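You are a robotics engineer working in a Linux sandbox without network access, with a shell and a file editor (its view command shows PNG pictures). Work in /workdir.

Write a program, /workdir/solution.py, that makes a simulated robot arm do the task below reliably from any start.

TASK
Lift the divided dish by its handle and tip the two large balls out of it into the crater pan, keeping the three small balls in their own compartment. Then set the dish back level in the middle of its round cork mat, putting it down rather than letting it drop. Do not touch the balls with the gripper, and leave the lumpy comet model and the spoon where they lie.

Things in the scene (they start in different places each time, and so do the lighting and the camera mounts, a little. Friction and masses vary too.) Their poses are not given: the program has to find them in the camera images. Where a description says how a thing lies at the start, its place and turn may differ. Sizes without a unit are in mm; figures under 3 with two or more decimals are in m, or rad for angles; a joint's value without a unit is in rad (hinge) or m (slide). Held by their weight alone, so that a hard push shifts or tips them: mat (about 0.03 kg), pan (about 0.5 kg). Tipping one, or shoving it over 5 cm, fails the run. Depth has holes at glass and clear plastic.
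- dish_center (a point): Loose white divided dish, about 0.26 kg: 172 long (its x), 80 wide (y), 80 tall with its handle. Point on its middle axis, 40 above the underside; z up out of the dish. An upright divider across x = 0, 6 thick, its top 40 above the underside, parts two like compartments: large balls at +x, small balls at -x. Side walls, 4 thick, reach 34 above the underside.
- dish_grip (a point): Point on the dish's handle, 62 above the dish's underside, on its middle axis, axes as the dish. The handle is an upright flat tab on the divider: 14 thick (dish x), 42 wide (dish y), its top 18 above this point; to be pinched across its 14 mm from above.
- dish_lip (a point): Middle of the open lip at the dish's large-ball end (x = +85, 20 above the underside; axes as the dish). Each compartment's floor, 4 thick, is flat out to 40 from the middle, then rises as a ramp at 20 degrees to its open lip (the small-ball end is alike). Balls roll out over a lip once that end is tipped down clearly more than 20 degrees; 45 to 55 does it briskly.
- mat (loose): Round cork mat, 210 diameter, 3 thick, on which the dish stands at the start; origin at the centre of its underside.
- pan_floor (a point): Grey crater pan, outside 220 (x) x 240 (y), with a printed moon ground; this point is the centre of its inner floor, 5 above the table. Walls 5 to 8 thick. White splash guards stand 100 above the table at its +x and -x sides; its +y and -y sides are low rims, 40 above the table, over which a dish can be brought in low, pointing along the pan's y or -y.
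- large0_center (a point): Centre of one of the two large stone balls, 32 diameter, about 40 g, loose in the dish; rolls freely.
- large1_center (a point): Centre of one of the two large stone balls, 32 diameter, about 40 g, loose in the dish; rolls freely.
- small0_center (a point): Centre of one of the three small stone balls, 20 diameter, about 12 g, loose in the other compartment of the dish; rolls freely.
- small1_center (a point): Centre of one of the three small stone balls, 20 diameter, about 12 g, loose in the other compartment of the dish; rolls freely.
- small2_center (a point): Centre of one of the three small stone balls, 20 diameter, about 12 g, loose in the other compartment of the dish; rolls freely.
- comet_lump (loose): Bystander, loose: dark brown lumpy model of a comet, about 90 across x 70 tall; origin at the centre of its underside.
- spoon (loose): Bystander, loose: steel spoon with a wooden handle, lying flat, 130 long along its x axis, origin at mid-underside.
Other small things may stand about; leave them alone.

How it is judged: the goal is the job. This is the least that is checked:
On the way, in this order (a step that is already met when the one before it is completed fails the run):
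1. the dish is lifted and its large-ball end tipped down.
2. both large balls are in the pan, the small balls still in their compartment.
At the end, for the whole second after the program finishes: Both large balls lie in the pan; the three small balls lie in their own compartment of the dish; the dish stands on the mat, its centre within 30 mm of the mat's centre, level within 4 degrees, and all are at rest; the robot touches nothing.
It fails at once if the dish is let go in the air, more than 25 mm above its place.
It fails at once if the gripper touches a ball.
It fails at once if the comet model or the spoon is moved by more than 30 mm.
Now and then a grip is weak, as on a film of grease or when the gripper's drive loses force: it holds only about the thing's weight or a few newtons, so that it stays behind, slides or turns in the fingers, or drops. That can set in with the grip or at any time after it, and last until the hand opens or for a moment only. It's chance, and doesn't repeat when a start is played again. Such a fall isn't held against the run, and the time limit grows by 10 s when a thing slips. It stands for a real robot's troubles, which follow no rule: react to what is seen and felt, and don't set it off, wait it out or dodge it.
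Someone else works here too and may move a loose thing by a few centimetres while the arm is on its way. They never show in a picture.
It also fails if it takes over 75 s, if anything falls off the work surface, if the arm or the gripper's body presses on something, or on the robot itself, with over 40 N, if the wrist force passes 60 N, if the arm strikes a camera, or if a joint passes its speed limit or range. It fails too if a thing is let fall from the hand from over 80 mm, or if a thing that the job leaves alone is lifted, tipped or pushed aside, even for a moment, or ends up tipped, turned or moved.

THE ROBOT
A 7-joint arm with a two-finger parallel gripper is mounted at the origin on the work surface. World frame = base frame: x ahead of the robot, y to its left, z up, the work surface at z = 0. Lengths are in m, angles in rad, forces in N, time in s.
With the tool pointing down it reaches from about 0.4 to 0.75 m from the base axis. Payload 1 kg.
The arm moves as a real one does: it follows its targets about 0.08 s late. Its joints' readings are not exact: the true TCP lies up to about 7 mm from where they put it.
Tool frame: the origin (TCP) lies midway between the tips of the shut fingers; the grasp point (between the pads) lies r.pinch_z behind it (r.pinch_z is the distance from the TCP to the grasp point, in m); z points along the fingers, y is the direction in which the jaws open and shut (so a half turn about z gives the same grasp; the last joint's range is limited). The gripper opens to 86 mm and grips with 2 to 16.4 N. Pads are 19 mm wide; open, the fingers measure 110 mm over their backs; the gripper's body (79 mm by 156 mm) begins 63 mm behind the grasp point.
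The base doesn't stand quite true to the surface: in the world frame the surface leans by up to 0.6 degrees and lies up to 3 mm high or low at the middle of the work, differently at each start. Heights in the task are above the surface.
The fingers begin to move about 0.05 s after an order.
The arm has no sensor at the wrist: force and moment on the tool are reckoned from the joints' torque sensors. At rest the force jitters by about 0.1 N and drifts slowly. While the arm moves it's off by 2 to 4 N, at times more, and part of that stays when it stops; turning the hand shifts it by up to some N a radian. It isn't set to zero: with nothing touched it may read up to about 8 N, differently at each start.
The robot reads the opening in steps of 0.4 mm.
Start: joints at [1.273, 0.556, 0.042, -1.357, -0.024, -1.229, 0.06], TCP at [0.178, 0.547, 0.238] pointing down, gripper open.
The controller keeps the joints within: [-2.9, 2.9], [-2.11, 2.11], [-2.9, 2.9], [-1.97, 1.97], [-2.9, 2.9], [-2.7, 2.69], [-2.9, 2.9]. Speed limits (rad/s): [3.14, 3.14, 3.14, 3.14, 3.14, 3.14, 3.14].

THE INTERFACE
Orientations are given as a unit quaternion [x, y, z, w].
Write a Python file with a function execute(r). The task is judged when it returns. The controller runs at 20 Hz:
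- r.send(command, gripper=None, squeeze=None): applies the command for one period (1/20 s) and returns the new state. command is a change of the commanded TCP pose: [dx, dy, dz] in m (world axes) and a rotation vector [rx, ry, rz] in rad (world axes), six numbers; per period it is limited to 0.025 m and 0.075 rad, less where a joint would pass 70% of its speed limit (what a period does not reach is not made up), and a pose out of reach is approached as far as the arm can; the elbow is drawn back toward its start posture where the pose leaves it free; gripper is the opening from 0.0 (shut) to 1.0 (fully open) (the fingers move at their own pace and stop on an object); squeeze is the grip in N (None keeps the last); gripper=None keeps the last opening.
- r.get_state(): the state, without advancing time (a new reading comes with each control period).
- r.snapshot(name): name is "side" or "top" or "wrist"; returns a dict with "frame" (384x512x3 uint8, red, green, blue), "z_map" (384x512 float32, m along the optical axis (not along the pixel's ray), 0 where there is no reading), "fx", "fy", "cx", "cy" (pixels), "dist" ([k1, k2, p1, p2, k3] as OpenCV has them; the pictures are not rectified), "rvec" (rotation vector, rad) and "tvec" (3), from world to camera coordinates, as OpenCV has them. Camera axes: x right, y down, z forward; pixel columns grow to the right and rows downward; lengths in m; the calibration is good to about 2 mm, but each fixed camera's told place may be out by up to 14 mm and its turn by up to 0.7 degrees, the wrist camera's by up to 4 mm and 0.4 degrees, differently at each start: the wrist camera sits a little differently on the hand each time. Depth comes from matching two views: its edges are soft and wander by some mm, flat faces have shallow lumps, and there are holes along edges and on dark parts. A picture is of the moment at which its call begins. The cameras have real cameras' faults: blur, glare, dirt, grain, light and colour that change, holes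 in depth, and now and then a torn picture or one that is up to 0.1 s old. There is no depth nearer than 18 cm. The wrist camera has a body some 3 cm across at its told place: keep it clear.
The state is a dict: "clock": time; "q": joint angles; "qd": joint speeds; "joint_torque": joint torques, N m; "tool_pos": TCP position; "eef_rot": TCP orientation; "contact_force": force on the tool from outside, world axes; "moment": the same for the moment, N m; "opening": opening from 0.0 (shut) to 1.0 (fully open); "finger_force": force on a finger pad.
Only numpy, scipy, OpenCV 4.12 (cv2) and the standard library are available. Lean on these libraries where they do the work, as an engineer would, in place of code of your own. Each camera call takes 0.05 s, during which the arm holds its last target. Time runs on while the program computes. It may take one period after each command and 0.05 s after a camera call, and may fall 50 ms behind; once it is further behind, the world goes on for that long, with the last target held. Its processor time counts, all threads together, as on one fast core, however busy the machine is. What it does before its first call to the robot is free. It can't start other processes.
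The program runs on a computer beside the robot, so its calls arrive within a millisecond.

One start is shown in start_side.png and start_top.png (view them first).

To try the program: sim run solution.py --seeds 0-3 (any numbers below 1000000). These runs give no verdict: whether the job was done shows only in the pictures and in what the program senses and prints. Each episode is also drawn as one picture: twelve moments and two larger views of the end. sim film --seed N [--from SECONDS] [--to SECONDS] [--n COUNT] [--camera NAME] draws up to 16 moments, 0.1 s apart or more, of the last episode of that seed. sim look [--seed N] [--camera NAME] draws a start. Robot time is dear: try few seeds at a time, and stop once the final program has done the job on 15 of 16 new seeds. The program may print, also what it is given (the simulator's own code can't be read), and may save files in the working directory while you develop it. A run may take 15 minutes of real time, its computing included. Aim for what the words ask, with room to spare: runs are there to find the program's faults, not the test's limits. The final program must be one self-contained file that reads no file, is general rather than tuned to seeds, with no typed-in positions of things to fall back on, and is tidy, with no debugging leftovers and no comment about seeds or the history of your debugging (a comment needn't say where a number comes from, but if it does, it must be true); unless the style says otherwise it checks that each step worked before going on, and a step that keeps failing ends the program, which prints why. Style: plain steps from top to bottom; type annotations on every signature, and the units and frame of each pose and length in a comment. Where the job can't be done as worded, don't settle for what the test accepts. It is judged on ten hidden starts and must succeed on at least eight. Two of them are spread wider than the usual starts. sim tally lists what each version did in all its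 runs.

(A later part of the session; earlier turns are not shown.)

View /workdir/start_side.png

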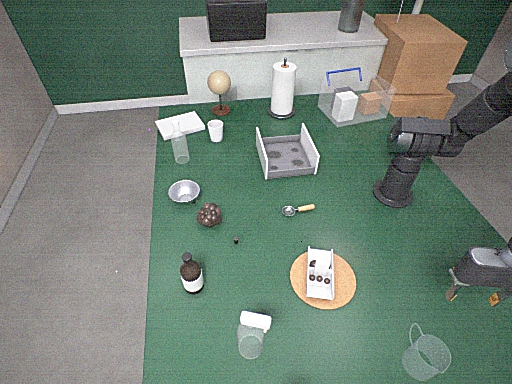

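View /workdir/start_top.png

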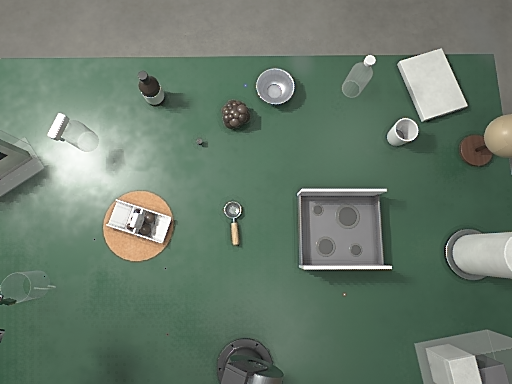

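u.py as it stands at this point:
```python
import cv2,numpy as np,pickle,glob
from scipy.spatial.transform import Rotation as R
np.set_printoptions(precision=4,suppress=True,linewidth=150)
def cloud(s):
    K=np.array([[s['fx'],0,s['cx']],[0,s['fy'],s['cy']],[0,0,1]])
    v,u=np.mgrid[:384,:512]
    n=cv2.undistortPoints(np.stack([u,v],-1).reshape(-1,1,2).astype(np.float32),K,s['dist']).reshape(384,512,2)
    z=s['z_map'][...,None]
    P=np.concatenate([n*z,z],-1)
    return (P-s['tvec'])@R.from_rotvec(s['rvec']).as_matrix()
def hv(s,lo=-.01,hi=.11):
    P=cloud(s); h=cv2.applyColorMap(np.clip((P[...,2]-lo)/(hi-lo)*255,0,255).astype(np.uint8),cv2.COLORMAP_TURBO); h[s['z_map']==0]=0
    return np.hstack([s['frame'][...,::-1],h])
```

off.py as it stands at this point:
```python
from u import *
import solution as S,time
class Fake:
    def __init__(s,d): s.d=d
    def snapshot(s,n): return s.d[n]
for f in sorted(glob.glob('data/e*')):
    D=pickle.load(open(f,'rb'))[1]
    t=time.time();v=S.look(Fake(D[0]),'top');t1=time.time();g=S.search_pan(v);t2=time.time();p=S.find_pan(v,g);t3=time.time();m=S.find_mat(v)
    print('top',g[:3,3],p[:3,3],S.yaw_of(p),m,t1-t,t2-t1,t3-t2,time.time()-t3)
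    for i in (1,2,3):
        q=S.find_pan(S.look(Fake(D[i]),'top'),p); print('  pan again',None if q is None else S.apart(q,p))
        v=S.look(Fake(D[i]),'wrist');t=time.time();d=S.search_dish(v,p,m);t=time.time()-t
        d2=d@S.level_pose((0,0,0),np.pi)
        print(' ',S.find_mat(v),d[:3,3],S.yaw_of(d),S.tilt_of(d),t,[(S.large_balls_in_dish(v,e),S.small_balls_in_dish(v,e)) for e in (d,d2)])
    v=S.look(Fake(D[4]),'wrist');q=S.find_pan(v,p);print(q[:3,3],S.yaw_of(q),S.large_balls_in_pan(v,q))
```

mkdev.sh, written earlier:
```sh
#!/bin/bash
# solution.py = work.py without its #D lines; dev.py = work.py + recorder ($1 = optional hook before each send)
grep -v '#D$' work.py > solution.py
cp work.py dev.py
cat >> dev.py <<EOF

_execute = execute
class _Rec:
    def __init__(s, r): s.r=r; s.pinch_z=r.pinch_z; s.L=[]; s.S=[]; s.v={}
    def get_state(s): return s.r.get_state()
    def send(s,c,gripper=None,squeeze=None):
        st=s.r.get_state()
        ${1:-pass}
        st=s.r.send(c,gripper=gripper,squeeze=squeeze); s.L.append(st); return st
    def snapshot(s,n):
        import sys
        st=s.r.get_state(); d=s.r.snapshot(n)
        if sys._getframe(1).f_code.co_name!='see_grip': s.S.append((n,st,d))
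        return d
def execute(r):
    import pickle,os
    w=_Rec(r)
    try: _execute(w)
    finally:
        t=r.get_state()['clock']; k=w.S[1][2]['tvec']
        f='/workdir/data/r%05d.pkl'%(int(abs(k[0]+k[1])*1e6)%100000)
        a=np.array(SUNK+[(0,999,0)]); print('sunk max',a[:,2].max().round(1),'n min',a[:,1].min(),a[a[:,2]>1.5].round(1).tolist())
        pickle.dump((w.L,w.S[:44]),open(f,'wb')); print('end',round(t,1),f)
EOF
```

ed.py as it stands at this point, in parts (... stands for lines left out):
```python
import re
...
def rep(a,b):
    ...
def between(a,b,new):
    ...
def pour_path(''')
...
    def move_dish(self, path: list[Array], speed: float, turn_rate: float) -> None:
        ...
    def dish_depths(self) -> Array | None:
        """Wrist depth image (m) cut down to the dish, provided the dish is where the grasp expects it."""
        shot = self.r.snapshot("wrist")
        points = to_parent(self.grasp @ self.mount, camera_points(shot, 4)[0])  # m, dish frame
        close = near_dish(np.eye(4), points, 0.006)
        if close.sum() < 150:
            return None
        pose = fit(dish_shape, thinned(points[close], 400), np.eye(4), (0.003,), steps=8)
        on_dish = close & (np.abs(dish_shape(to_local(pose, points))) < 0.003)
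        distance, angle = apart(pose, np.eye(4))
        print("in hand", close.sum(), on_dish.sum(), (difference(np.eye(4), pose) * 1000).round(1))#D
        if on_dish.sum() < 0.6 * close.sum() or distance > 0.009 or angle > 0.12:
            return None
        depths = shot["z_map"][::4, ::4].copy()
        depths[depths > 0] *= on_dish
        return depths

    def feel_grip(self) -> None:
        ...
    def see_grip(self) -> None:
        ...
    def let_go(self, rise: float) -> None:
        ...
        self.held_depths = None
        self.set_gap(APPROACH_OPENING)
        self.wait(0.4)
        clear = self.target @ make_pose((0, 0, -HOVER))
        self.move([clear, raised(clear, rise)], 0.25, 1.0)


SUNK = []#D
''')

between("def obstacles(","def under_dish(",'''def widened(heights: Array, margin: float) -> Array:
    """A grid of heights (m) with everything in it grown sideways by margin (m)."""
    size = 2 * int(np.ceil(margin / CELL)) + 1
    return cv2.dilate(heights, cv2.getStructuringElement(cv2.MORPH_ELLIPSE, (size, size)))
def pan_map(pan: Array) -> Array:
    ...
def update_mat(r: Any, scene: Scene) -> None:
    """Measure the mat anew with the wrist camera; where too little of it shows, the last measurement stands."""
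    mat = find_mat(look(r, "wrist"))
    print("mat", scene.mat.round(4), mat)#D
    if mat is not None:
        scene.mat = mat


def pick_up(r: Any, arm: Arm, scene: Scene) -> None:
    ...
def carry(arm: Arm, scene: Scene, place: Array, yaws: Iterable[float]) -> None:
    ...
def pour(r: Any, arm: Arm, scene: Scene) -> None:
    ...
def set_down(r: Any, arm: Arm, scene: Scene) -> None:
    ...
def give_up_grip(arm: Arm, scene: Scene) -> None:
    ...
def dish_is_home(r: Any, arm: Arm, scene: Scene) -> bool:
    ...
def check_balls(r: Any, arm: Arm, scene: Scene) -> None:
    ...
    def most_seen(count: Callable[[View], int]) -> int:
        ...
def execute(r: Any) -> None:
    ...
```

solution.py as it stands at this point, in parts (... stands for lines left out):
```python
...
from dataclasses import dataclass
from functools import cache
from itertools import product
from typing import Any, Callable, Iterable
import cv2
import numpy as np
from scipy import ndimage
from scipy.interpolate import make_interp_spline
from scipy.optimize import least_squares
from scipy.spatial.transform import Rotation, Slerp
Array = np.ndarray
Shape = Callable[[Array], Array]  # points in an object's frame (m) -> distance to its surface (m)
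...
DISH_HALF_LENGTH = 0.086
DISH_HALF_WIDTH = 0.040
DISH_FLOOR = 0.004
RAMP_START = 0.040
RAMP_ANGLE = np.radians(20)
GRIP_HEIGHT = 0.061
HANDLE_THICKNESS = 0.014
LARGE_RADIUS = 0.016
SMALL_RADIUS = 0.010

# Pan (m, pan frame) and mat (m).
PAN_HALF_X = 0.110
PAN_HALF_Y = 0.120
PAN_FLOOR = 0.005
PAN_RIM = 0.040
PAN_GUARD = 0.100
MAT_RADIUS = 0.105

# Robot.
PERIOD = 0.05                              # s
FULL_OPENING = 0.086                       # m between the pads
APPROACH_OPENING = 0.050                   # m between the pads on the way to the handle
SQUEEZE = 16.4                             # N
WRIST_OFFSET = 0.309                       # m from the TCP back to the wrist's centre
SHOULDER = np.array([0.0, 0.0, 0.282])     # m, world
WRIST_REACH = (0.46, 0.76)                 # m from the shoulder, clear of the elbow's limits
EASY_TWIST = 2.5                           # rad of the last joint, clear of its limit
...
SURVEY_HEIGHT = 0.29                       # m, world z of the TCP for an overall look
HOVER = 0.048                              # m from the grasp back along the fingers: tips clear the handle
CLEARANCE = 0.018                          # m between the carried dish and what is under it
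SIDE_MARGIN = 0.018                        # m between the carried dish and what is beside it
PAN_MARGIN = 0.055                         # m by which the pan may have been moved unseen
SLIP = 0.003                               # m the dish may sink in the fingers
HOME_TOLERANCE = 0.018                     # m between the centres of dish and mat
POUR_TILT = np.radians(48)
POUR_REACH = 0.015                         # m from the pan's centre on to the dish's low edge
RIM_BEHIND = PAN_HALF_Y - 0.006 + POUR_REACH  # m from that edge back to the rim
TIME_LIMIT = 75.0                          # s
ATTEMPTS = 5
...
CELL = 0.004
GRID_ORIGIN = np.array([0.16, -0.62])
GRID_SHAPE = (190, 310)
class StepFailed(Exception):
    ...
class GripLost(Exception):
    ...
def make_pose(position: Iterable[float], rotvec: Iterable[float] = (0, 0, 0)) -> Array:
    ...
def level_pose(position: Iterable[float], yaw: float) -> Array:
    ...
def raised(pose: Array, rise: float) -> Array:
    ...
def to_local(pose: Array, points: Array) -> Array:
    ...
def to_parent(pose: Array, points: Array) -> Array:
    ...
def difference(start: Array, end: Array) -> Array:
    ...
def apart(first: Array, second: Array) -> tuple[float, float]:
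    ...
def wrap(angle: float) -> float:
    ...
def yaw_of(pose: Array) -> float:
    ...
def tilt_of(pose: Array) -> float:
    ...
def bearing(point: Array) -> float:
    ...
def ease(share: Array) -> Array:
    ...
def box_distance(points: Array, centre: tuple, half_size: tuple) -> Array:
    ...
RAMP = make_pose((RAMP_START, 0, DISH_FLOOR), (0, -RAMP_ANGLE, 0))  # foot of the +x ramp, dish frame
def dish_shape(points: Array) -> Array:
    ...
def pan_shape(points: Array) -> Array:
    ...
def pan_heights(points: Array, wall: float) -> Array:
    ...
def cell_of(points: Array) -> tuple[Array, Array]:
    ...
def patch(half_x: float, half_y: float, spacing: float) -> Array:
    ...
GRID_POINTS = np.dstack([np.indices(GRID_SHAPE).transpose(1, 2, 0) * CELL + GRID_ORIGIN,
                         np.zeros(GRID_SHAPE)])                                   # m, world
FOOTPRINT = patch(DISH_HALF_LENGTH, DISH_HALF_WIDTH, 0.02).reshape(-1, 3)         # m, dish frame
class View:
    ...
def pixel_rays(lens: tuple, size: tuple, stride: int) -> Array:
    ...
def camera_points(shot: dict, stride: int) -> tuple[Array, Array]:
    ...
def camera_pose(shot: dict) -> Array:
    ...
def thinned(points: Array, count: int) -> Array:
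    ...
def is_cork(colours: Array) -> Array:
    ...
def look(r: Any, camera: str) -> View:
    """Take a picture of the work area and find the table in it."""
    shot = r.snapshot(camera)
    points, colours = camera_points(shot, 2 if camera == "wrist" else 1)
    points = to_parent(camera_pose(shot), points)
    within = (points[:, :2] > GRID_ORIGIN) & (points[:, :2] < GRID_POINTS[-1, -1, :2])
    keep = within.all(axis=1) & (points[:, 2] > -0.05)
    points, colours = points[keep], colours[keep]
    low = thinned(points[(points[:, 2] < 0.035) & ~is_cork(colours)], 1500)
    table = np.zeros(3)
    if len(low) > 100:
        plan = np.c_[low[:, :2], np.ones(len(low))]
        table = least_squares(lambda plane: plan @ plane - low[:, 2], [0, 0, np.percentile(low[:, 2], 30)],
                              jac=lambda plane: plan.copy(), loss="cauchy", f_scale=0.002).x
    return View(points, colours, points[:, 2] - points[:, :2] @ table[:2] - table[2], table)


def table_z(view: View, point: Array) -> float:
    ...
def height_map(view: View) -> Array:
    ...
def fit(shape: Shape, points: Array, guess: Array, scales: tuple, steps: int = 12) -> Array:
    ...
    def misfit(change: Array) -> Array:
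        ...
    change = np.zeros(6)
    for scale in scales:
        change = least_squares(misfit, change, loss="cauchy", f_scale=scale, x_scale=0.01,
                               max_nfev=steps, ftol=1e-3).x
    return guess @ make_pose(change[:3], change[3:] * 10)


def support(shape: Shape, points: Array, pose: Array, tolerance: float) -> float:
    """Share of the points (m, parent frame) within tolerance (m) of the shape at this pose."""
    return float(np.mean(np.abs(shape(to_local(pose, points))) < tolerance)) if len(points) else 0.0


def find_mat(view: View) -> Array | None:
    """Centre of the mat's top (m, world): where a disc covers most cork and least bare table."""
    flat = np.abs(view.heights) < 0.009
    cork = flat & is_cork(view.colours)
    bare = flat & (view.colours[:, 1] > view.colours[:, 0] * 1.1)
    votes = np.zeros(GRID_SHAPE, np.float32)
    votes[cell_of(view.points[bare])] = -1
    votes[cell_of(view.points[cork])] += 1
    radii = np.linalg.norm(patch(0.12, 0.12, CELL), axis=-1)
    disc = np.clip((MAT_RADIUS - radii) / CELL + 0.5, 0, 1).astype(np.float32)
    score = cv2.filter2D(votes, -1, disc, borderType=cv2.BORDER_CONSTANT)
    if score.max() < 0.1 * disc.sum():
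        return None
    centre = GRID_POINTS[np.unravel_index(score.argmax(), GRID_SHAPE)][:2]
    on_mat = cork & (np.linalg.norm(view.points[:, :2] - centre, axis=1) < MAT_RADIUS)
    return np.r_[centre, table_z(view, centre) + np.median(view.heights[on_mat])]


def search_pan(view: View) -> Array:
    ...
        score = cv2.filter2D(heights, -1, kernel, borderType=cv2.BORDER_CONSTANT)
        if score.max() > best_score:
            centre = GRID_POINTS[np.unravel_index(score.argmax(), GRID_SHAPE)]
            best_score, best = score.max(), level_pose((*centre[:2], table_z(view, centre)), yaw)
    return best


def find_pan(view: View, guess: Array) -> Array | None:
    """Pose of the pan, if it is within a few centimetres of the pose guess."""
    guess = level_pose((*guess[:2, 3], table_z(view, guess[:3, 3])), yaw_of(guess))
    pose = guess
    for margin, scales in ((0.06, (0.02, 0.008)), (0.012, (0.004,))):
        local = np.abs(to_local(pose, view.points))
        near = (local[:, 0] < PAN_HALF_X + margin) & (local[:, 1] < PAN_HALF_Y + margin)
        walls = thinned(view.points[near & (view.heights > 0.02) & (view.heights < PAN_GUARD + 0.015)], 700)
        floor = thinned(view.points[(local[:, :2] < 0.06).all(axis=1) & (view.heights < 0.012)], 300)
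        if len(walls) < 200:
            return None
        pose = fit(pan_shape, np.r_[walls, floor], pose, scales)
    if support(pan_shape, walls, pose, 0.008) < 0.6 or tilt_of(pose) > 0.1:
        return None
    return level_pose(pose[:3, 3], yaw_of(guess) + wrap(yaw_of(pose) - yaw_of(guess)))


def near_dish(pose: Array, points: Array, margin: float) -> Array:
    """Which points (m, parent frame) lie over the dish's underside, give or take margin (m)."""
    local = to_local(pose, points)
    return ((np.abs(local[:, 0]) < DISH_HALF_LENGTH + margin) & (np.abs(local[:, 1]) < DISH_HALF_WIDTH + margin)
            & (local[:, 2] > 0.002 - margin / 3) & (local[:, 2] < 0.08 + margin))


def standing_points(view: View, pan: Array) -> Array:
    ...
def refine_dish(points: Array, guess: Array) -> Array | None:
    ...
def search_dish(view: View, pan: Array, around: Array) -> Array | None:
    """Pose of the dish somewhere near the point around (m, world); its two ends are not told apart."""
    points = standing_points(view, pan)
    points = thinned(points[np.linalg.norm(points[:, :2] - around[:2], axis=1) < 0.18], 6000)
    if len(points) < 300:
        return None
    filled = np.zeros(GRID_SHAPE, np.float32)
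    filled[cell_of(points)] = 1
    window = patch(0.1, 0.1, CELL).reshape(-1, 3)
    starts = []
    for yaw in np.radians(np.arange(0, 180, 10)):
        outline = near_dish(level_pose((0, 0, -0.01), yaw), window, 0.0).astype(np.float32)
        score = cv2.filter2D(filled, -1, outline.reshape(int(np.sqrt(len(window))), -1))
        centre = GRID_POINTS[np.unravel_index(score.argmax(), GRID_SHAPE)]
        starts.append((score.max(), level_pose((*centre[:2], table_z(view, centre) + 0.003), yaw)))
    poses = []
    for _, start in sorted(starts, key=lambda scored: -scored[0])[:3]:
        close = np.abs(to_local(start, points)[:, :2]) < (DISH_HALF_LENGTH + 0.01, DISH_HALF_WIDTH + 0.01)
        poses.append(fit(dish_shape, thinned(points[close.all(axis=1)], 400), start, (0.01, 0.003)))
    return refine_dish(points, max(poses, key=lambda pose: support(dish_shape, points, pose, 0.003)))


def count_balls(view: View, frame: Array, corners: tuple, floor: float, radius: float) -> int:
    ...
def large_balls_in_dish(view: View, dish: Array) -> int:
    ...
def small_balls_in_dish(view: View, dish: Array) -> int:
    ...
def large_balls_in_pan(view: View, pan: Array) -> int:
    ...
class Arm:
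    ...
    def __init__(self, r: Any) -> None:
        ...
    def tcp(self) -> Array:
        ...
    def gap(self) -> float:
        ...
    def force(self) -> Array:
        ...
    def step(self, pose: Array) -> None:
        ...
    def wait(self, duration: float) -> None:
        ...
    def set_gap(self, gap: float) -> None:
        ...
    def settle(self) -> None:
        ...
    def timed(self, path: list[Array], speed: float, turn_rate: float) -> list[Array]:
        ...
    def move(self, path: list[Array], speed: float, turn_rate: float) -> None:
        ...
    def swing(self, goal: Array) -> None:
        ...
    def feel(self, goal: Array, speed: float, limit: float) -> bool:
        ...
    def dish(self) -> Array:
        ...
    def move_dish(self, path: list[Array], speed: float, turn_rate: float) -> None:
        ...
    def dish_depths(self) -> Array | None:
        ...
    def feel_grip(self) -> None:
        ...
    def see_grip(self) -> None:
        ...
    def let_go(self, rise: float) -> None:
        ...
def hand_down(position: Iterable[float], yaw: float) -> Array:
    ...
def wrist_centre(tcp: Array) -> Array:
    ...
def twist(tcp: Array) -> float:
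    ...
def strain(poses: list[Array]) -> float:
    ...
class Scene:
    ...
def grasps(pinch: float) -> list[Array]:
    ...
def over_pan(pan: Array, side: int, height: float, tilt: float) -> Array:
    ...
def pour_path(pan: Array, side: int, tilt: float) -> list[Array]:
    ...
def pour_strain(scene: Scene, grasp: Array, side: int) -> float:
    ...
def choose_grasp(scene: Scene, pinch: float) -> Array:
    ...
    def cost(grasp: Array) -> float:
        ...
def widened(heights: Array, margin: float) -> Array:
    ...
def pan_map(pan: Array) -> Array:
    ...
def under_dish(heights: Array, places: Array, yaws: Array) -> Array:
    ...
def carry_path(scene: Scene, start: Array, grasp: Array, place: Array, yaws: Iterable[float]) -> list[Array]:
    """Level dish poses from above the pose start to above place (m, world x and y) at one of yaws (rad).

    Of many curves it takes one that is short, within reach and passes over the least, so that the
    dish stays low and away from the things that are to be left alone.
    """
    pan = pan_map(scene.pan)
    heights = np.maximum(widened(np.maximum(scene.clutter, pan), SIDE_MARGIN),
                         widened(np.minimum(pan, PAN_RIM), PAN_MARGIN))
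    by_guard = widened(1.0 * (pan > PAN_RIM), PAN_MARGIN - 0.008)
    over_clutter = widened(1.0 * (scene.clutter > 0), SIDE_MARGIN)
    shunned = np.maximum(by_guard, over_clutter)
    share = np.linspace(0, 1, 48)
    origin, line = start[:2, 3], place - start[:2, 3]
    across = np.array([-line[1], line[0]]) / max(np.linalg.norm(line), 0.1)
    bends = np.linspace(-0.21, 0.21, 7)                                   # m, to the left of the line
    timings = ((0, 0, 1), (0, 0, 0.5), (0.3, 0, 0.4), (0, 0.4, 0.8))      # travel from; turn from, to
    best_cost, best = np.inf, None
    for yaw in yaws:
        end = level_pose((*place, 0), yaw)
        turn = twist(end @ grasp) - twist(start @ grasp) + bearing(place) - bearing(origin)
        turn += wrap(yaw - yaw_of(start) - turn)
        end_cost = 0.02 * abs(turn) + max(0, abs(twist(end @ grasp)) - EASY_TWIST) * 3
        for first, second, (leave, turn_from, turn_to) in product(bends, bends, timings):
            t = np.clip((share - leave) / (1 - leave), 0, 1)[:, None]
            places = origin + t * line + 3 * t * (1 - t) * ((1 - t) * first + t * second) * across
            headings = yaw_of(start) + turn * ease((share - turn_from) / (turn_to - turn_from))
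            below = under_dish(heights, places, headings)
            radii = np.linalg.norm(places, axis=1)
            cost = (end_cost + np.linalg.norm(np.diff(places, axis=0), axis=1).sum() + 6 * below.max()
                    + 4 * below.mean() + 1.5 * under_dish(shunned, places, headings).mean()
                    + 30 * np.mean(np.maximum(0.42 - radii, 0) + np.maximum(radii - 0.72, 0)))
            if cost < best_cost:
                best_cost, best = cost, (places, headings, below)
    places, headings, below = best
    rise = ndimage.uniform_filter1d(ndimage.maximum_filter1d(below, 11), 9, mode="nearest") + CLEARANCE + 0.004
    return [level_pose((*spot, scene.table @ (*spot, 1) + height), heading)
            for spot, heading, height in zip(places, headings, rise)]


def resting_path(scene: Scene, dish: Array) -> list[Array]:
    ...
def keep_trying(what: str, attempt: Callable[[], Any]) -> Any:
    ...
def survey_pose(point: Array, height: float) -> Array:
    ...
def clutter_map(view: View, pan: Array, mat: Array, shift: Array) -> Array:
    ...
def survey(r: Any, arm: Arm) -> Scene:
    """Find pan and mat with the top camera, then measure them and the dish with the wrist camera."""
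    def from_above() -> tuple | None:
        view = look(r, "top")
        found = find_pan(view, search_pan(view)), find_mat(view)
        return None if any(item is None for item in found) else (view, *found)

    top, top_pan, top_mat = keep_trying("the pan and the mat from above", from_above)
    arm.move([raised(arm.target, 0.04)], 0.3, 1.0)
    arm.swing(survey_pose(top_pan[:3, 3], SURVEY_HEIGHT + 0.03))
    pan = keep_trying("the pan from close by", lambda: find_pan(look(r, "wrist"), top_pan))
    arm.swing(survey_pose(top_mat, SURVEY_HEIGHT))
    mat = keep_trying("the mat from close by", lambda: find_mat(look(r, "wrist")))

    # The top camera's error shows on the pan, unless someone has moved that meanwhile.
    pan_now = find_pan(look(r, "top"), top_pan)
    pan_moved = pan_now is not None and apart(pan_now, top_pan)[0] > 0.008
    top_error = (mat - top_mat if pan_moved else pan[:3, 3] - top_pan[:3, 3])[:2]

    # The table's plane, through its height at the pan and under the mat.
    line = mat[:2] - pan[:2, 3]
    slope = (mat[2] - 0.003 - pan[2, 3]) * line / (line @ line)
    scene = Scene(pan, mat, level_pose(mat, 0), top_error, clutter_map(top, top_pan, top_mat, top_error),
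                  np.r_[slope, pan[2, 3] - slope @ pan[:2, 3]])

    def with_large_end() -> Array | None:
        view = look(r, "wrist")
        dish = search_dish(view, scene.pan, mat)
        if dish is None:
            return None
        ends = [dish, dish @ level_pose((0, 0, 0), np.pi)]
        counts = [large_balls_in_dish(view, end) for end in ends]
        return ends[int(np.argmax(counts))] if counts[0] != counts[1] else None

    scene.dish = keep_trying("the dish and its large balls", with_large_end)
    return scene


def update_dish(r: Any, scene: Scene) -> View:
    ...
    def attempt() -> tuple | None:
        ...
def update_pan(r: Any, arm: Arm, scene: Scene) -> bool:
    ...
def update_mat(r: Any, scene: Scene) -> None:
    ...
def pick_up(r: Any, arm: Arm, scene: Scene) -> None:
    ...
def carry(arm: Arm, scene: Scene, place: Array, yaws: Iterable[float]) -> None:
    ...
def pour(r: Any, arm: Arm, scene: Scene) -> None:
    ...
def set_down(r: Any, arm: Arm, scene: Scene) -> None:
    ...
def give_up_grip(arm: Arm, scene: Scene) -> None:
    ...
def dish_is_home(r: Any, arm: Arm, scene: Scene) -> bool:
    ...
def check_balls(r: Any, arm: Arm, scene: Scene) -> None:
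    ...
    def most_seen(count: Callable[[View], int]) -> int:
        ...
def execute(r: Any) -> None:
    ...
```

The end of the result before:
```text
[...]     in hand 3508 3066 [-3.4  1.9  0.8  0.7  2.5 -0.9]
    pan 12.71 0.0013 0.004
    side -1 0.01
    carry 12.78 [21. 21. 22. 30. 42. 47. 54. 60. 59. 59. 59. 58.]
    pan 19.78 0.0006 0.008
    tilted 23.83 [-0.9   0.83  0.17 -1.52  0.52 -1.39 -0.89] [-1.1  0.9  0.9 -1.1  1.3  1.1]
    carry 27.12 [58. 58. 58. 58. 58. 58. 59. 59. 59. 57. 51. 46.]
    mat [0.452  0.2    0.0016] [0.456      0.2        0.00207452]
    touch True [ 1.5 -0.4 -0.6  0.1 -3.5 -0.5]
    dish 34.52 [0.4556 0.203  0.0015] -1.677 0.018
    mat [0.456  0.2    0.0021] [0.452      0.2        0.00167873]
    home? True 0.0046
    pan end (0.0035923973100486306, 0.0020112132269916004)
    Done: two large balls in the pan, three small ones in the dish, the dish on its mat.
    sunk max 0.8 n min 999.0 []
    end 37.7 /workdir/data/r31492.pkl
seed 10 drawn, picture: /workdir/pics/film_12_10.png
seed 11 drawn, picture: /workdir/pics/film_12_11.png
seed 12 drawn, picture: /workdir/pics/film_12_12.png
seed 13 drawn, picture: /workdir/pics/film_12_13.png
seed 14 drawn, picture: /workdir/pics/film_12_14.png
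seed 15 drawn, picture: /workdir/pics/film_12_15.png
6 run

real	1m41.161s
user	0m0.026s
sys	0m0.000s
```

```bash
cd /workdir; cat > v.py <<'E'
from u import *
import work as S
class Fake:
    def __init__(s,d): s.d=d
    def snapshot(s,n): return s.d
rows=[]
for f in ['90744','97022','29417','56422','01438']:
    L,X=pickle.load(open(f'data/r{f}.pkl','rb'))
    tops=[d for n,s,d in X if n=='top']
    w=[d for n,s,d in X if n=='wrist' and s['finger_force']>5]
    def ck(d):
        c=cv2.blur(d['frame'],(3,3)).reshape(-1,3).astype(float);m=S.is_cork(c).reshape(384,512)
        o=d['frame'][...,::-1].copy();o[m]=o[m]*.6+(100,0,100);return o
    rows.append(np.hstack([hv(tops[-1]),w[-1]['frame'][...,::-1],ck(w[-1])]))
cv2.imwrite('m.png',np.vstack(rows))
E
python3 v.py
```

View /workdir/m.png

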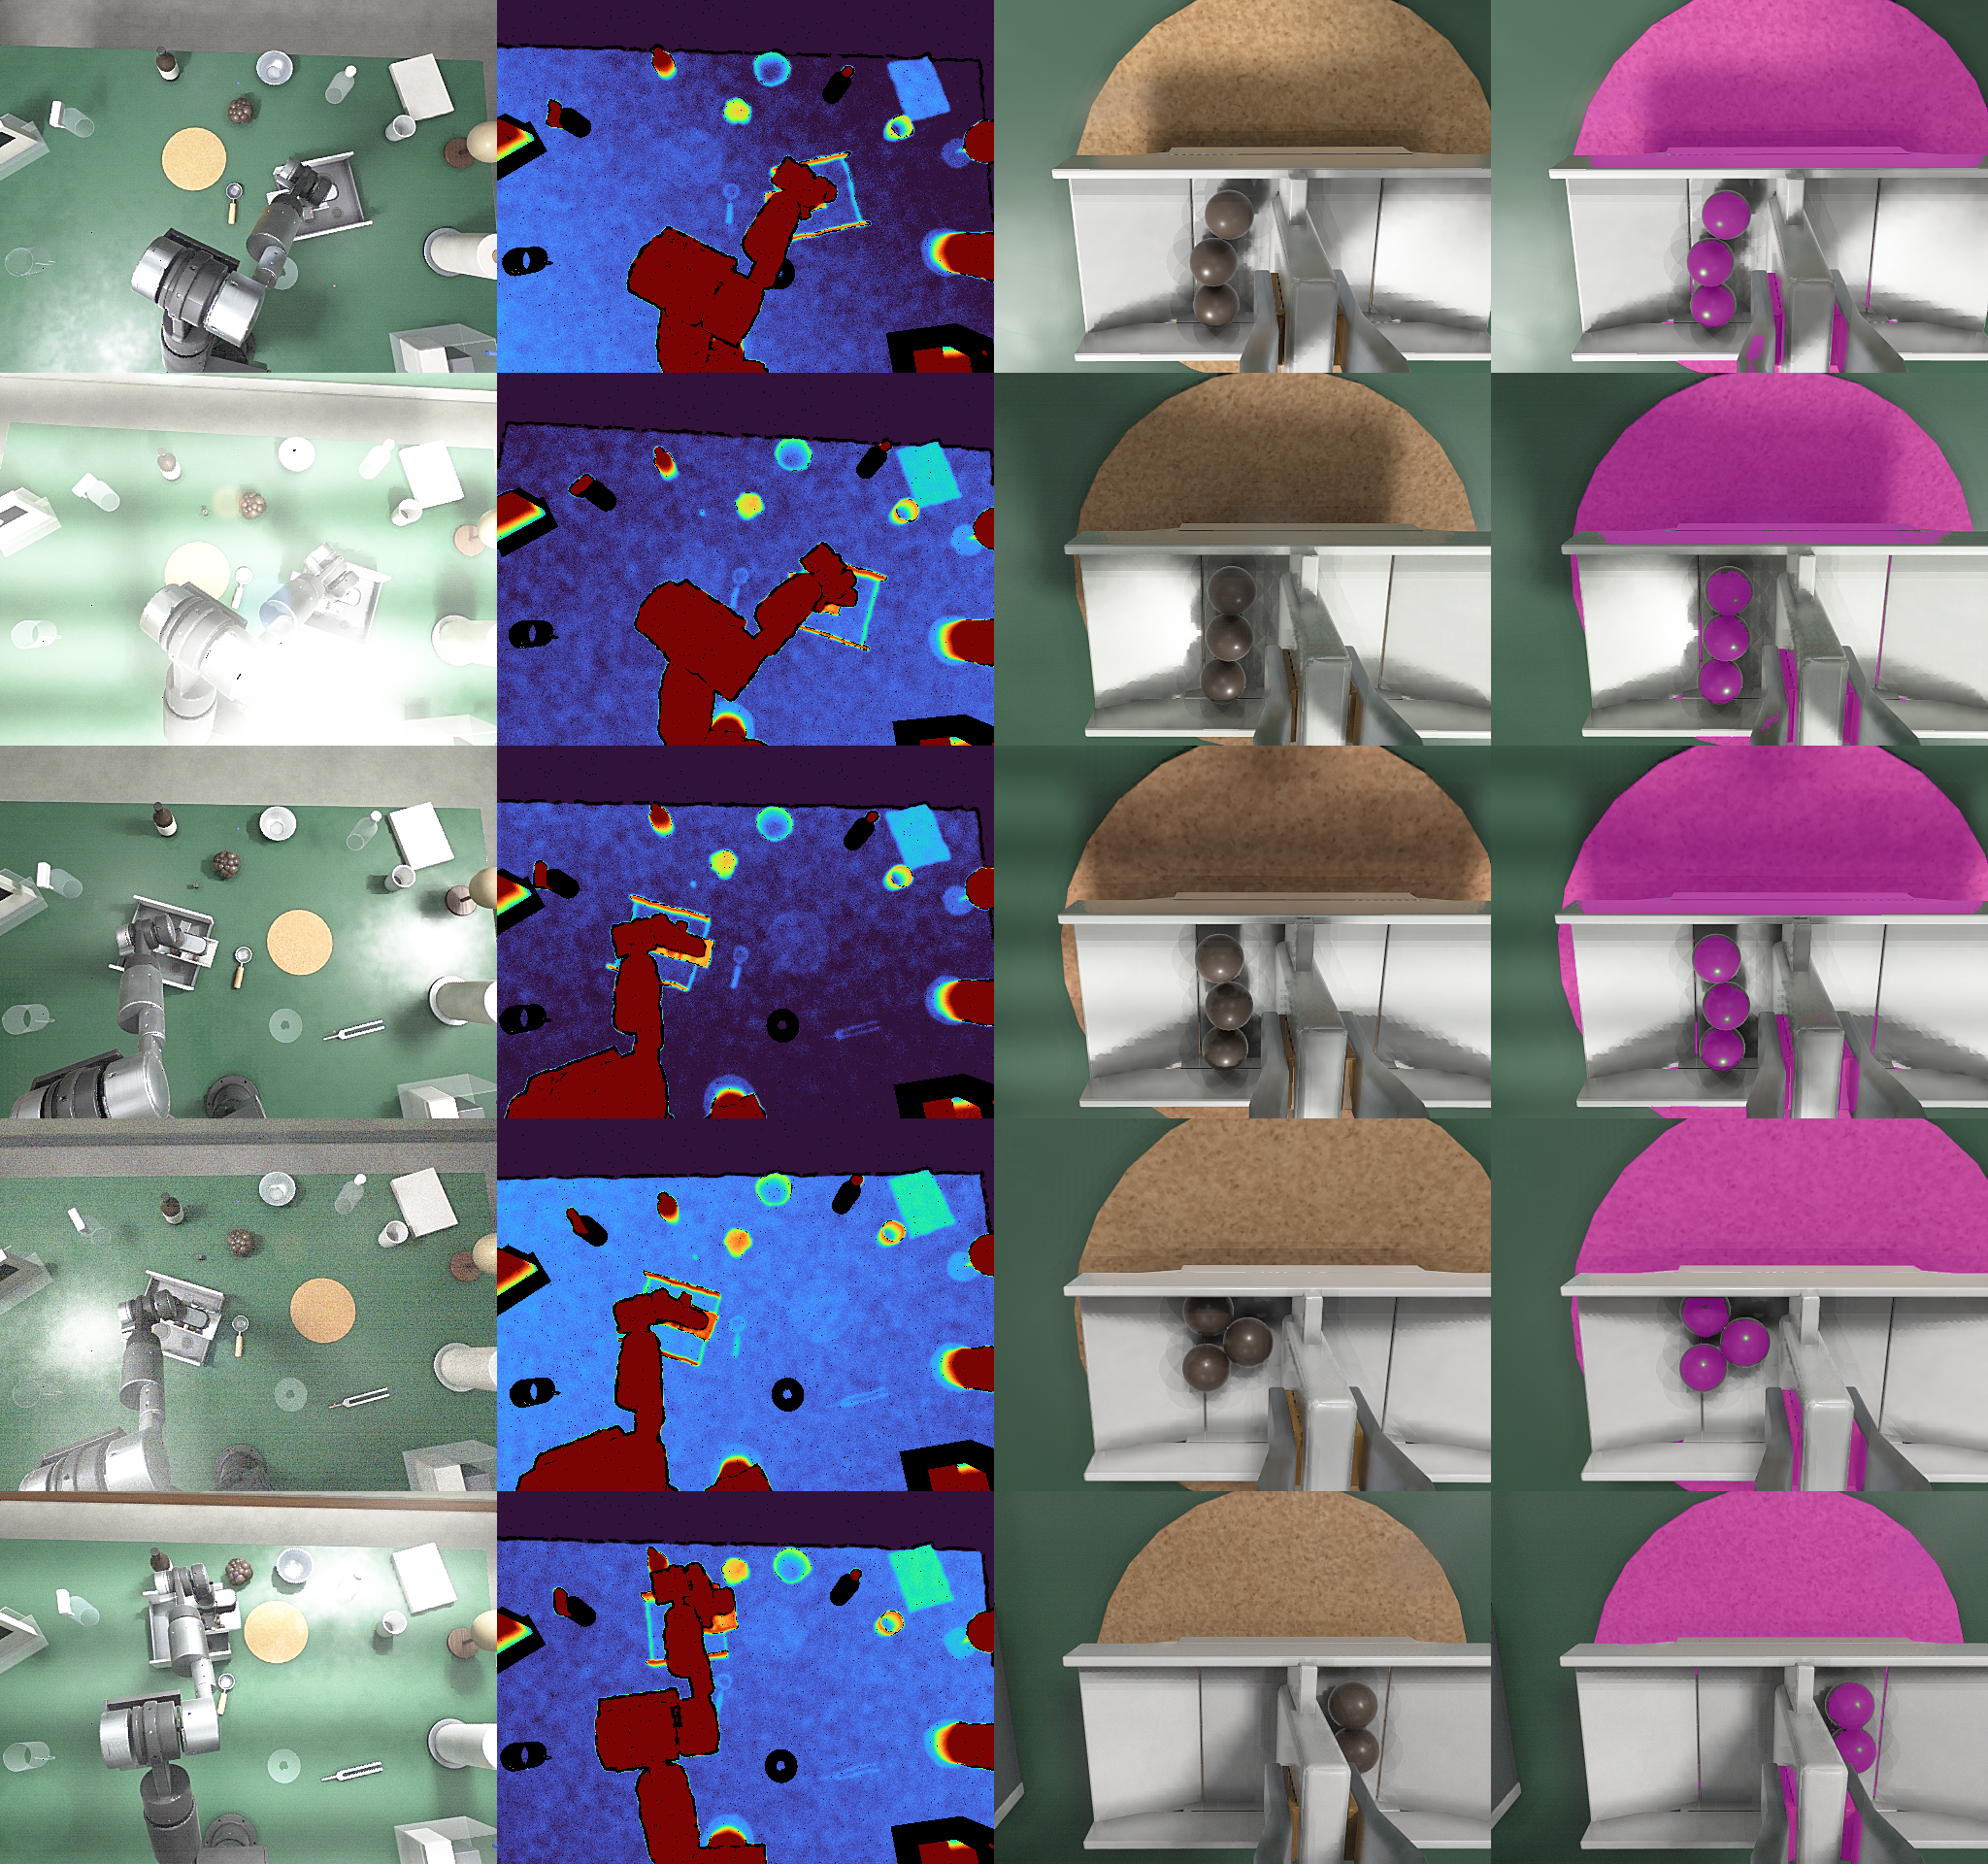

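```bash
cd /workdir; cat > edlib.py <<'E'
s=open('work.py').read()
def rep(a,b):
    global s
    assert s.count(a)==1,(s.count(a),a)
    s=s.replace(a,b)
def between(a,b,new):
    global s
    i=s.index(a); j=s.index(b,i) if b else len(s)
    s=s[:i]+new+s[j:]
def save(): open('work.py','w').write(s)
E
cat > ed.py <<'E'
from edlib import *
rep('def look(','''def is_green(colours: Array) -> Array:
    """Which colours are the green of the table."""
    red, green, blue = colours.T
    return (green > 1.1 * red) & (green > 0.95 * blue)


def look(''')
rep('''    low = thinned(points[(points[:, 2] < 0.035) & ~is_cork(colours)], 1500)
''','''    bare = (points[:, 2] < 0.035) & ~is_cork(colours)
    if np.sum(bare & is_green(colours)) > 0.1 * bare.sum():
        bare &= is_green(colours)
    low = thinned(points[bare], 1500)
''')
between("def find_mat(","    radii = np",'''def find_mat(view: View, pan: Array) -> Array | None:
    """Centre of the mat's top (m, world): where a disc covers most cork and least bare table.

    Where glare has washed the colour out, the mat's thickness tells it from the table.
    """
    beside_pan = (np.abs(to_local(pan, view.points)[:, :2]) > (PAN_HALF_X, PAN_HALF_Y)).any(axis=1)
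    flat = (np.abs(view.heights) < 0.009) & beside_pan
    washed_out = view.colours.min(axis=1) > 220
    cork = flat & (is_cork(view.colours) | washed_out & (np.abs(view.heights - MAT_THICKNESS) < 0.0015))
    bare = flat & ~cork & (is_green(view.colours) | washed_out & (view.heights < MAT_THICKNESS))
    votes, voters = np.zeros((2, *GRID_SHAPE), np.float32)
    np.add.at(votes, cell_of(view.points), 1.0 * cork - bare)
    np.add.at(voters, cell_of(view.points), 1)
    votes /= np.maximum(voters, 1)
''')
rep("MAT_RADIUS = 0.105\n","MAT_RADIUS = 0.105\nMAT_THICKNESS = 0.003\n")
rep("mat[2] - 0.003 -","mat[2] - MAT_THICKNESS -")
rep("table_z(view, centre) + 0.003","table_z(view, centre) + MAT_THICKNESS")
rep('''        found = find_pan(view, search_pan(view)), find_mat(view)
        return None if any(item is None for item in found) else (view, *found)
''','''        pan = find_pan(view, search_pan(view))
        mat = None if pan is None else find_mat(view, pan)
        return None if mat is None else (view, pan, mat)
''')
rep('lambda: find_mat(look(r, "wrist")))','lambda: find_mat(look(r, "wrist"), pan))')
rep('mat = find_mat(look(r, "wrist"))\n','mat = find_mat(look(r, "wrist"), scene.pan)\n')
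rep('''        if len(walls) < 200:
''','''        if DEBUG: print(len(walls), len(floor), support(pan_shape, walls, pose, 0.008), tilt_of(pose))#D
        if len(walls) < 200:
''')
rep('''    if support(pan_shape, walls''','''    if DEBUG: print(support(pan_shape, walls, pose, 0.008), tilt_of(pose), difference(guess, pose))#D
    if support(pan_shape, walls''')
rep("SUNK = []#D","SUNK = []; DEBUG = False#D")
save()
E
python3 ed.py
cat > off.py <<'E'
from u import *
import work as S
class Fake:
    def __init__(s,d): s.d=d
    def snapshot(s,n): return s.d
def tcp(s): return S.make_pose(s['tool_pos'],R.from_quat(s['eef_rot']).as_rotvec())
for f in ['90744','97022','29417','56422','01438','31492']:
    L,X=pickle.load(open(f'data/r{f}.pkl','rb'))
    tops=[(s,d) for n,s,d in X if n=='top']
    S.DEBUG=False
    v=S.look(Fake(tops[0][1]),'');p=S.find_pan(v,S.search_pan(v));print(f,p[:3,3],S.find_mat(v,p))
    w=[d for n,s,d in X if n=='wrist']
    for d in w[2:3]+w[-10:-5]: print('   ',S.find_mat(S.look(Fake(d),'wrist'),p))
    S.DEBUG=True
    s,d=tops[-1];v=S.look(Fake(d),'');dish=tcp(s)@np.linalg.inv(S.grasps(.0115)[0])
    k=~S.near_dish(S.raised(dish,-.005),v.points,.025)
    S.find_pan(S.View(v.points[k],v.colours[k],v.heights[k],v.table),p)
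E
python3 off.py
```

```text
90744 [ 0.4564 -0.2683 -0.0059] [0.576  0.132  0.0016]
    [0.564  0.136  0.0009]
    [0.568  0.132  0.0013]
    [0.568  0.132  0.0013]
    [0.568  0.136  0.0008]
    [0.568  0.136  0.0007]
    [0.568  0.136  0.0007]
700 191 0.85 0.0
700 139 0.9114285714285715 0.14218198387962552
0.91 0.13853523920302008 [ 0.0073  0.0023  0.0089  0.0776 -0.1148  0.0008]
97022 [ 0.3802 -0.303   0.0008] [0.444  0.14   0.0007]
    [ 0.448   0.136  -0.0049]
    [ 0.452   0.144  -0.0037]
    [ 0.452   0.144  -0.0037]
    [ 0.448   0.14   -0.0041]
    [ 0.444   0.14   -0.0046]
    [ 0.444   0.14   -0.0046]
700 296 0.8657142857142858 0.0
700 199 0.9242857142857143 0.12445278350411011
0.9185714285714286 0.08990099332592387 [ 0.0045  0.0013  0.0065  0.0277 -0.0855  0.0113]
29417 [ 0.4674  0.2252 -0.0059] [ 0.48   -0.2    -0.0036]
    [ 0.476  -0.2     0.0052]
    [ 0.476  -0.204   0.0055]
    [ 0.476  -0.204   0.0056]
    [ 0.476  -0.2     0.0053]
    [ 0.472  -0.2     0.0052]
    [ 0.472  -0.2     0.0052]
700 204 0.7614285714285715 0.0
700 131 0.8628571428571429 0.1798624717091456
0.8671428571428571 0.18100224462711909 [ 0.01   -0.002   0.0108 -0.0568 -0.1719  0.0074]
56422 [0.4866 0.2247 0.0094] [ 0.496  -0.26    0.0095]
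    [ 0.476  -0.268   0.0014]
    [ 0.476  -0.268   0.0024]
    [ 0.48   -0.264   0.0024]
    [ 0.484  -0.26    0.0021]
    [ 0.484  -0.26    0.0014]
    [ 0.484  -0.26    0.0015]
700 188 0.4057142857142857 0.0
700 286 0.8885714285714286 0.1340057727811398
0.8828571428571429 0.12948697759552977 [-0.0114 -0.022   0.0064 -0.0192 -0.1281  0.0428]
01438 [0.6403 0.1602 0.0032] [ 0.644 -0.116  0.007]
    [ 0.64  -0.124  0.001]
    [ 0.64   -0.128   0.0017]
    [ 0.64   -0.128   0.0017]
    [ 0.64   -0.128   0.0015]
    [ 0.64   -0.128   0.0011]
    [ 0.64   -0.128   0.0012]
700 33 0.6185714285714285 0.0
700 28 0.9057142857142857 0.2440524278187061
0.9471428571428572 0.1410252450956206 [-0.0011  0.0005  0.031   0.1378  0.03    0.006 ]
31492 [ 0.4174 -0.2077 -0.0015] [0.46   0.204  0.0053]
    [0.452  0.2    0.0016]
    [0.452  0.2    0.0026]
    [0.452  0.2    0.0026]
    [0.456  0.2    0.0021]
    [0.452  0.2    0.0017]
    [0.452  0.2    0.0017]
700 300 0.8485714285714285 0.0
700 300 0.9171428571428571 0.05412979211525918
0.9185714285714286 0.038015082027778625 [ 0.0006 -0.0004  0.0016  0.0375  0.0063  0.003 ]
```

```bash
cd /workdir; cat > ed.py <<'E'
from edlib import *
between("def fit(","def support(",'''def fit(shape: Shape, points: Array, guess: Array, scales: tuple, upright: bool = False) -> Array:
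    """Move the pose guess until the shape lies on the points (m, in the pose's parent frame).

    Points much farther from the shape than the current one of scales (m) have little say.
    An upright thing only slides and turns on the table.
    """
    axes = np.diag([1, 1, 1, 10, 10, 10])[[0, 1, 5] if upright else slice(None)]  # 1 mm weighs as 0.01 rad

    def moved(change: Array) -> Array:
        return guess @ make_pose(*np.split(change @ axes, 2))

    def misfit(change: Array) -> Array:
        return np.r_[shape(to_local(moved(change), points)), 0.3 * change]  # what is left open stays as guessed

    change = np.zeros(len(axes))
    for scale in scales:
        change = least_squares(misfit, change, loss="cauchy", f_scale=scale, x_scale=0.01,
                               max_nfev=12, ftol=1e-3).x
    return moved(change)


''')
rep(", (0.003,), steps=8)",", (0.003,))")
between("def find_pan(","def near_dish(",'''def find_pan(view: View, guess: Array) -> Array | None:
    """Pose of the pan, if it is within a few centimetres of the pose guess."""
    pose = level_pose((*guess[:2, 3], table_z(view, guess[:3, 3])), yaw_of(guess))
    points = view.points[(view.heights > 0.02) & (view.heights < PAN_GUARD + 0.015)]
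    for margin, scales in ((0.06, (0.02, 0.008)), (0.012, (0.004,))):
        near = (np.abs(to_local(pose, points)[:, :2]) < (PAN_HALF_X + margin, PAN_HALF_Y + margin)).all(axis=1)
        walls = thinned(points[near], 700)
        if len(walls) < 200:
            return None
        pose = fit(pan_shape, walls, pose, scales, upright=True)
    if DEBUG: print(support(pan_shape, walls, pose, 0.008), tilt_of(pose), difference(guess, pose))#D
    return pose if support(pan_shape, walls, pose, 0.008) > 0.6 else None


''')
save()
E
python3 ed.py; sed -i '/for d in w/d' off.py; python3 off.py; rm data/r*
# weak drive from a chosen time until the hand opens
cat > hook.txt <<'E'
s.v.setdefault('t0',None); s.v['t0']=st['clock'] if s.v['t0'] is None and st['finger_force']>10 else s.v['t0']; s.v['off']=s.v.get('off') or (s.v.get('on') and bool(gripper)); s.v['on']=s.v['t0'] is not None and st['clock']>s.v['t0']+DELAY; squeeze=2.0 if s.v['on'] and not s.v['off'] else squeeze
E
for p in "15 0.5" "10 6.5" "14 8.0"; do set -- $p; ./mkdev.sh "$(sed s/DELAY/$2/ hook.txt)"; sim run dev.py --seeds $1; done
```

```text
90744 [ 0.4576 -0.2682 -0.0054] [0.576  0.132  0.0016]
0.8914285714285715 0.0 [-0.0003 -0.0005 -0.      0.      0.      0.0111]
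97022 [ 0.3809 -0.3032  0.0001] [0.444  0.14   0.0007]
0.9271428571428572 0.0 [ 0.0006  0.0011 -0.0004  0.      0.      0.0094]
29417 [ 0.4685  0.2255 -0.0063] [ 0.48   -0.2    -0.0036]
0.8685714285714285 0.0 [ 0.0007  0.0003 -0.0002  0.      0.      0.0077]
56422 [0.4858 0.2251 0.0093] [ 0.496  -0.26    0.0095]
0.8585714285714285 0.0 [-0.0165 -0.0208  0.      0.      0.      0.0423]
01438 [0.64   0.1612 0.0024] [ 0.644 -0.116  0.007]
0.86 0.0 [-0.0008  0.0013 -0.0002  0.      0.      0.0082]
31492 [ 0.4182 -0.208  -0.0028] [0.46   0.204  0.0053]
0.9171428571428571 0.0 [ 0.0004 -0.0013  0.      0.      0.      0.0033]
seed 15: ran (45.88 s, 1.32 s of it while the program computed)
  peaks (forces smoothed over 0.04 s; joint_speed as a share of its limit): {'wrist_N': 5.91, 'joint_speed': 0.36}
  printed:
    survey [ 0.418 -0.204 -0.005] -0.11 [0.452 0.2   0.002] [-0.001  0.004] [-0.008 -0.004 -0.004]
    counts [2, 0]
    dish 9.99 [0.4661 0.2036 0.0022] 0.208 0.012
    dish 10.79 [0.4672 0.2041 0.0022] 0.208 0.008
    at grasp False [ 0.4   0.67  0.08 -1.79 -0.07 -0.69 -1.26] [ 0.   0.6  0.2 -1.3 -1.  -0. ]
    in hand 2631 2343 [ -1.5   2.2   0.4   3.    9.3 -12. ]
    in hand 3479 3048 [-2.7  1.9  0.8  1.9  0.1 -2.4]
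    pan 12.74 0.0005 0.003
    side -1 0.01
    carry 12.79 [21. 21. 22. 31. 41. 46. 53. 59. 59. 59. 58. 58.]
    At 12.8 s the fingers have lost their force; taking a new grip.
    rest [0.467 0.204 0.003] [ 0.467  0.204 -0.001] 0.0
    dish 15.91 [0.4656 0.2044 0.0017] 0.206 0.012
    mat [0.452  0.2    0.0016] [0.448      0.196      0.00200164]
    home? False 0.0195
    dish 16.98 [0.466  0.2049 0.002 ] 0.209 0.012
    dish 17.74 [0.4665 0.2052 0.0021] 0.209 0.011
    at grasp False [ 0.47  0.7  -0.02 -1.75  0.03 -0.7  -1.35] [-0.8  0.6  0.  -1.7  0.1  0.7]
    in hand 2600 2282 [-5.3  1.7  0.2 -7.8 25.8 -5.7]
    in hand 3415 2997 [-4.6  0.9 -0.  -2.3 10.8  1.7]
    pan 19.69 0.0004 0.005
    side -1 0.01
    carry 19.75 [21. 21. 22. 31. 42. 47. 54. 59. 59. 59. 58. 58.]
    pan 26.75 0.0007 0.001
    tilted 30.8 [-0.9   0.83  0.17 -1.51  0.52 -1.4  -0.9 ] [-1.   0.8  1.  -1.4  0.9  1.1]
    carry 34.07 [58. 58. 58. 58. 58. 58. 59. 59. 59. 56. 51. 46.]
    mat [0.448 0.196 0.002] [0.456      0.2        0.00202758]
    touch True [ 1.1 -0.3  0.3  0.  -2.8 -0.4]
    dish 41.38 [0.4548 0.2027 0.0015] -1.678 0.019
    mat [0.456 0.2   0.002] [0.452      0.2        0.00170022]
    home? True 0.0039
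    pan end (0.004726942953757454, 0.0028009629403671792)
    Done: two large balls in the pan, three small ones in the dish, the dish on its mat.
    sunk max 0.6 n min 999.0 []
    end 44.6 /workdir/data/r31492.pkl
seed 15 drawn, picture: /workdir/pics/film_13_15.png
1 run
seed 10: ran (33.26 s, 2.01 s of it while the program computed)
  peaks (forces smoothed over 0.04 s; joint_speed as a share of its limit): {'wrist_N': 5.66, 'joint_speed': 0.35}
  printed:
    survey [ 0.454 -0.259 -0.003] 0.24 [0.564 0.136 0.001] [-0.004  0.009] [-0.012  0.004 -0.001]
    counts [2, 0]
    dish 10.43 [0.5838 0.1392 0.0008] 0.219 0.02
    dish 11.22 [0.5842 0.1394 0.0008] 0.22 0.021
    at grasp False [ 0.17  0.81  0.16 -1.48 -0.14 -0.89 -1.41] [ 0.4  0.5  0.3 -0.7 -1.1  0. ]
    in hand 2897 2523 [ 0.6  1.2  0.5  3.7  1.1 -2.4]
    in hand 3615 3141 [-3.5  1.2  0.8  4.2  8.4  2.8]
    pan 13.17 0.0005 0.002
    side -1 0.02
    carry 13.22 [31. 31. 26. 21. 26. 38. 51. 60. 59. 59. 59. 59.]
    At 19.2 s the fingers have lost their force; taking a new grip.
    rest [ 0.427 -0.167  0.059] [ 0.437 -0.193  0.024] 0.26
    dish 23.27 [ 0.4349 -0.1886  0.0218] -1.34 0.385
    home? False 0.3494
    dish 24.47 [ 0.4379 -0.1886  0.0242] -1.305 0.383
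    dish 25.42 [ 0.4364 -0.1888  0.0244] -1.34 0.384
    dish 26.42 [ 0.4363 -0.1887  0.0246] -1.339 0.384
    dish 27.38 [ 0.4363 -0.1885  0.0246] -1.338 0.386
    dish 28.34 [ 0.4364 -0.189   0.0245] -1.339 0.383
    dish 29.3 [ 0.4363 -0.1883  0.0247] -1.338 0.387
    dish 30.25 [ 0.4365 -0.1892  0.0243] -1.338 0.382
    dish 31.21 [ 0.4362 -0.188   0.0248] -1.336 0.389
    Stopped: could not get hold of the handle.
    sunk max 0.8 n min 999.0 []
    end 32.0 /workdir/data/r90744.pkl
seed 10 drawn, picture: /workdir/pics/film_14_10.png
1 run
seed 14: ran (38.05 s, 1.3 s of it while the program computed)
  peaks (forces smoothed over 0.04 s; joint_speed as a share of its limit): {'wrist_N': 6.29, 'joint_speed': 0.3}
  printed:
    survey [ 0.642  0.149 -0.003] 0.15 [ 0.64  -0.128  0.001] [ 0.002 -0.012] [-0.004 -0.012 -0.006]
    counts [2, 0]
    dish 7.12 [ 0.6419 -0.119   0.0013] 0.842 0.006
    dish 7.9 [ 0.6421 -0.1191  0.0015] 0.841 0.007
    at grasp False [-0.15  0.92  0.   -1.24 -0.   -0.99  0.59] [ 0.5  0.8 -2.2  2.6  2.4  0.5]
    in hand 2660 2301 [-0.7  0.  -1.9  0.7  8.3  1.5]
    in hand 3177 2768 [-2.2 -1.2 -0.6 -4.9  2.5 -1.6]
    pan 9.85 0.0025 0.012
    side 1 0.0
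    carry 9.91 [60. 60. 60. 60. 60. 60. 60. 60. 60. 59. 59. 59.]
    pan 14.96 0.0025 0.015
    At 17.4 s the fingers have lost their force; taking a new grip.
    rest [0.65  0.096 0.066] [0.652 0.082 0.024] 0.26
    dish 21.44 [0.6301 0.1401 0.0026] 1.601 0.007
    home? True 0.2682
    dish 22.73 [0.6302 0.14   0.0023] 1.598 0.009
    dish 23.52 [0.6306 0.1399 0.0025] 1.597 0.007
    at grasp False [ 0.22  0.9   0.07 -1.28 -0.07 -0.97  0.27] [ 0.1  0.5  1.1 -0.8 -1.6  0.8]
    in hand 3310 3026 [-0.3 -1.8  1.2 -6.5  4.   4. ]
    in hand 3931 3644 [-0.9 -1.3  1.4 -4.2 -3.  -2. ]
    carry 25.58 [59. 59. 59. 59. 59. 59. 59. 60. 60. 60. 60. 60.]
    mat [ 0.64  -0.128  0.001] [ 0.64       -0.128       0.00158388]
    touch True [-0.1 -0.6 -1.4 -1.   1.6  0.1]
    dish 34.2 [ 0.6385 -0.1287  0.0012] 1.598 0.01
    mat [ 0.64   -0.128   0.0016] [ 0.64       -0.128       0.00119944]
    home? True 0.0016
    pan end (0.0018202734306940647, 0.0006359011206075242)
    Done: two large balls in the pan, three small ones in the dish, the dish on its mat.
    sunk max 0.7 n min 999.0 []
    end 36.8 /workdir/data/r01438.pkl
seed 14 drawn, picture: /workdir/pics/film_15_14.png
1 run
```

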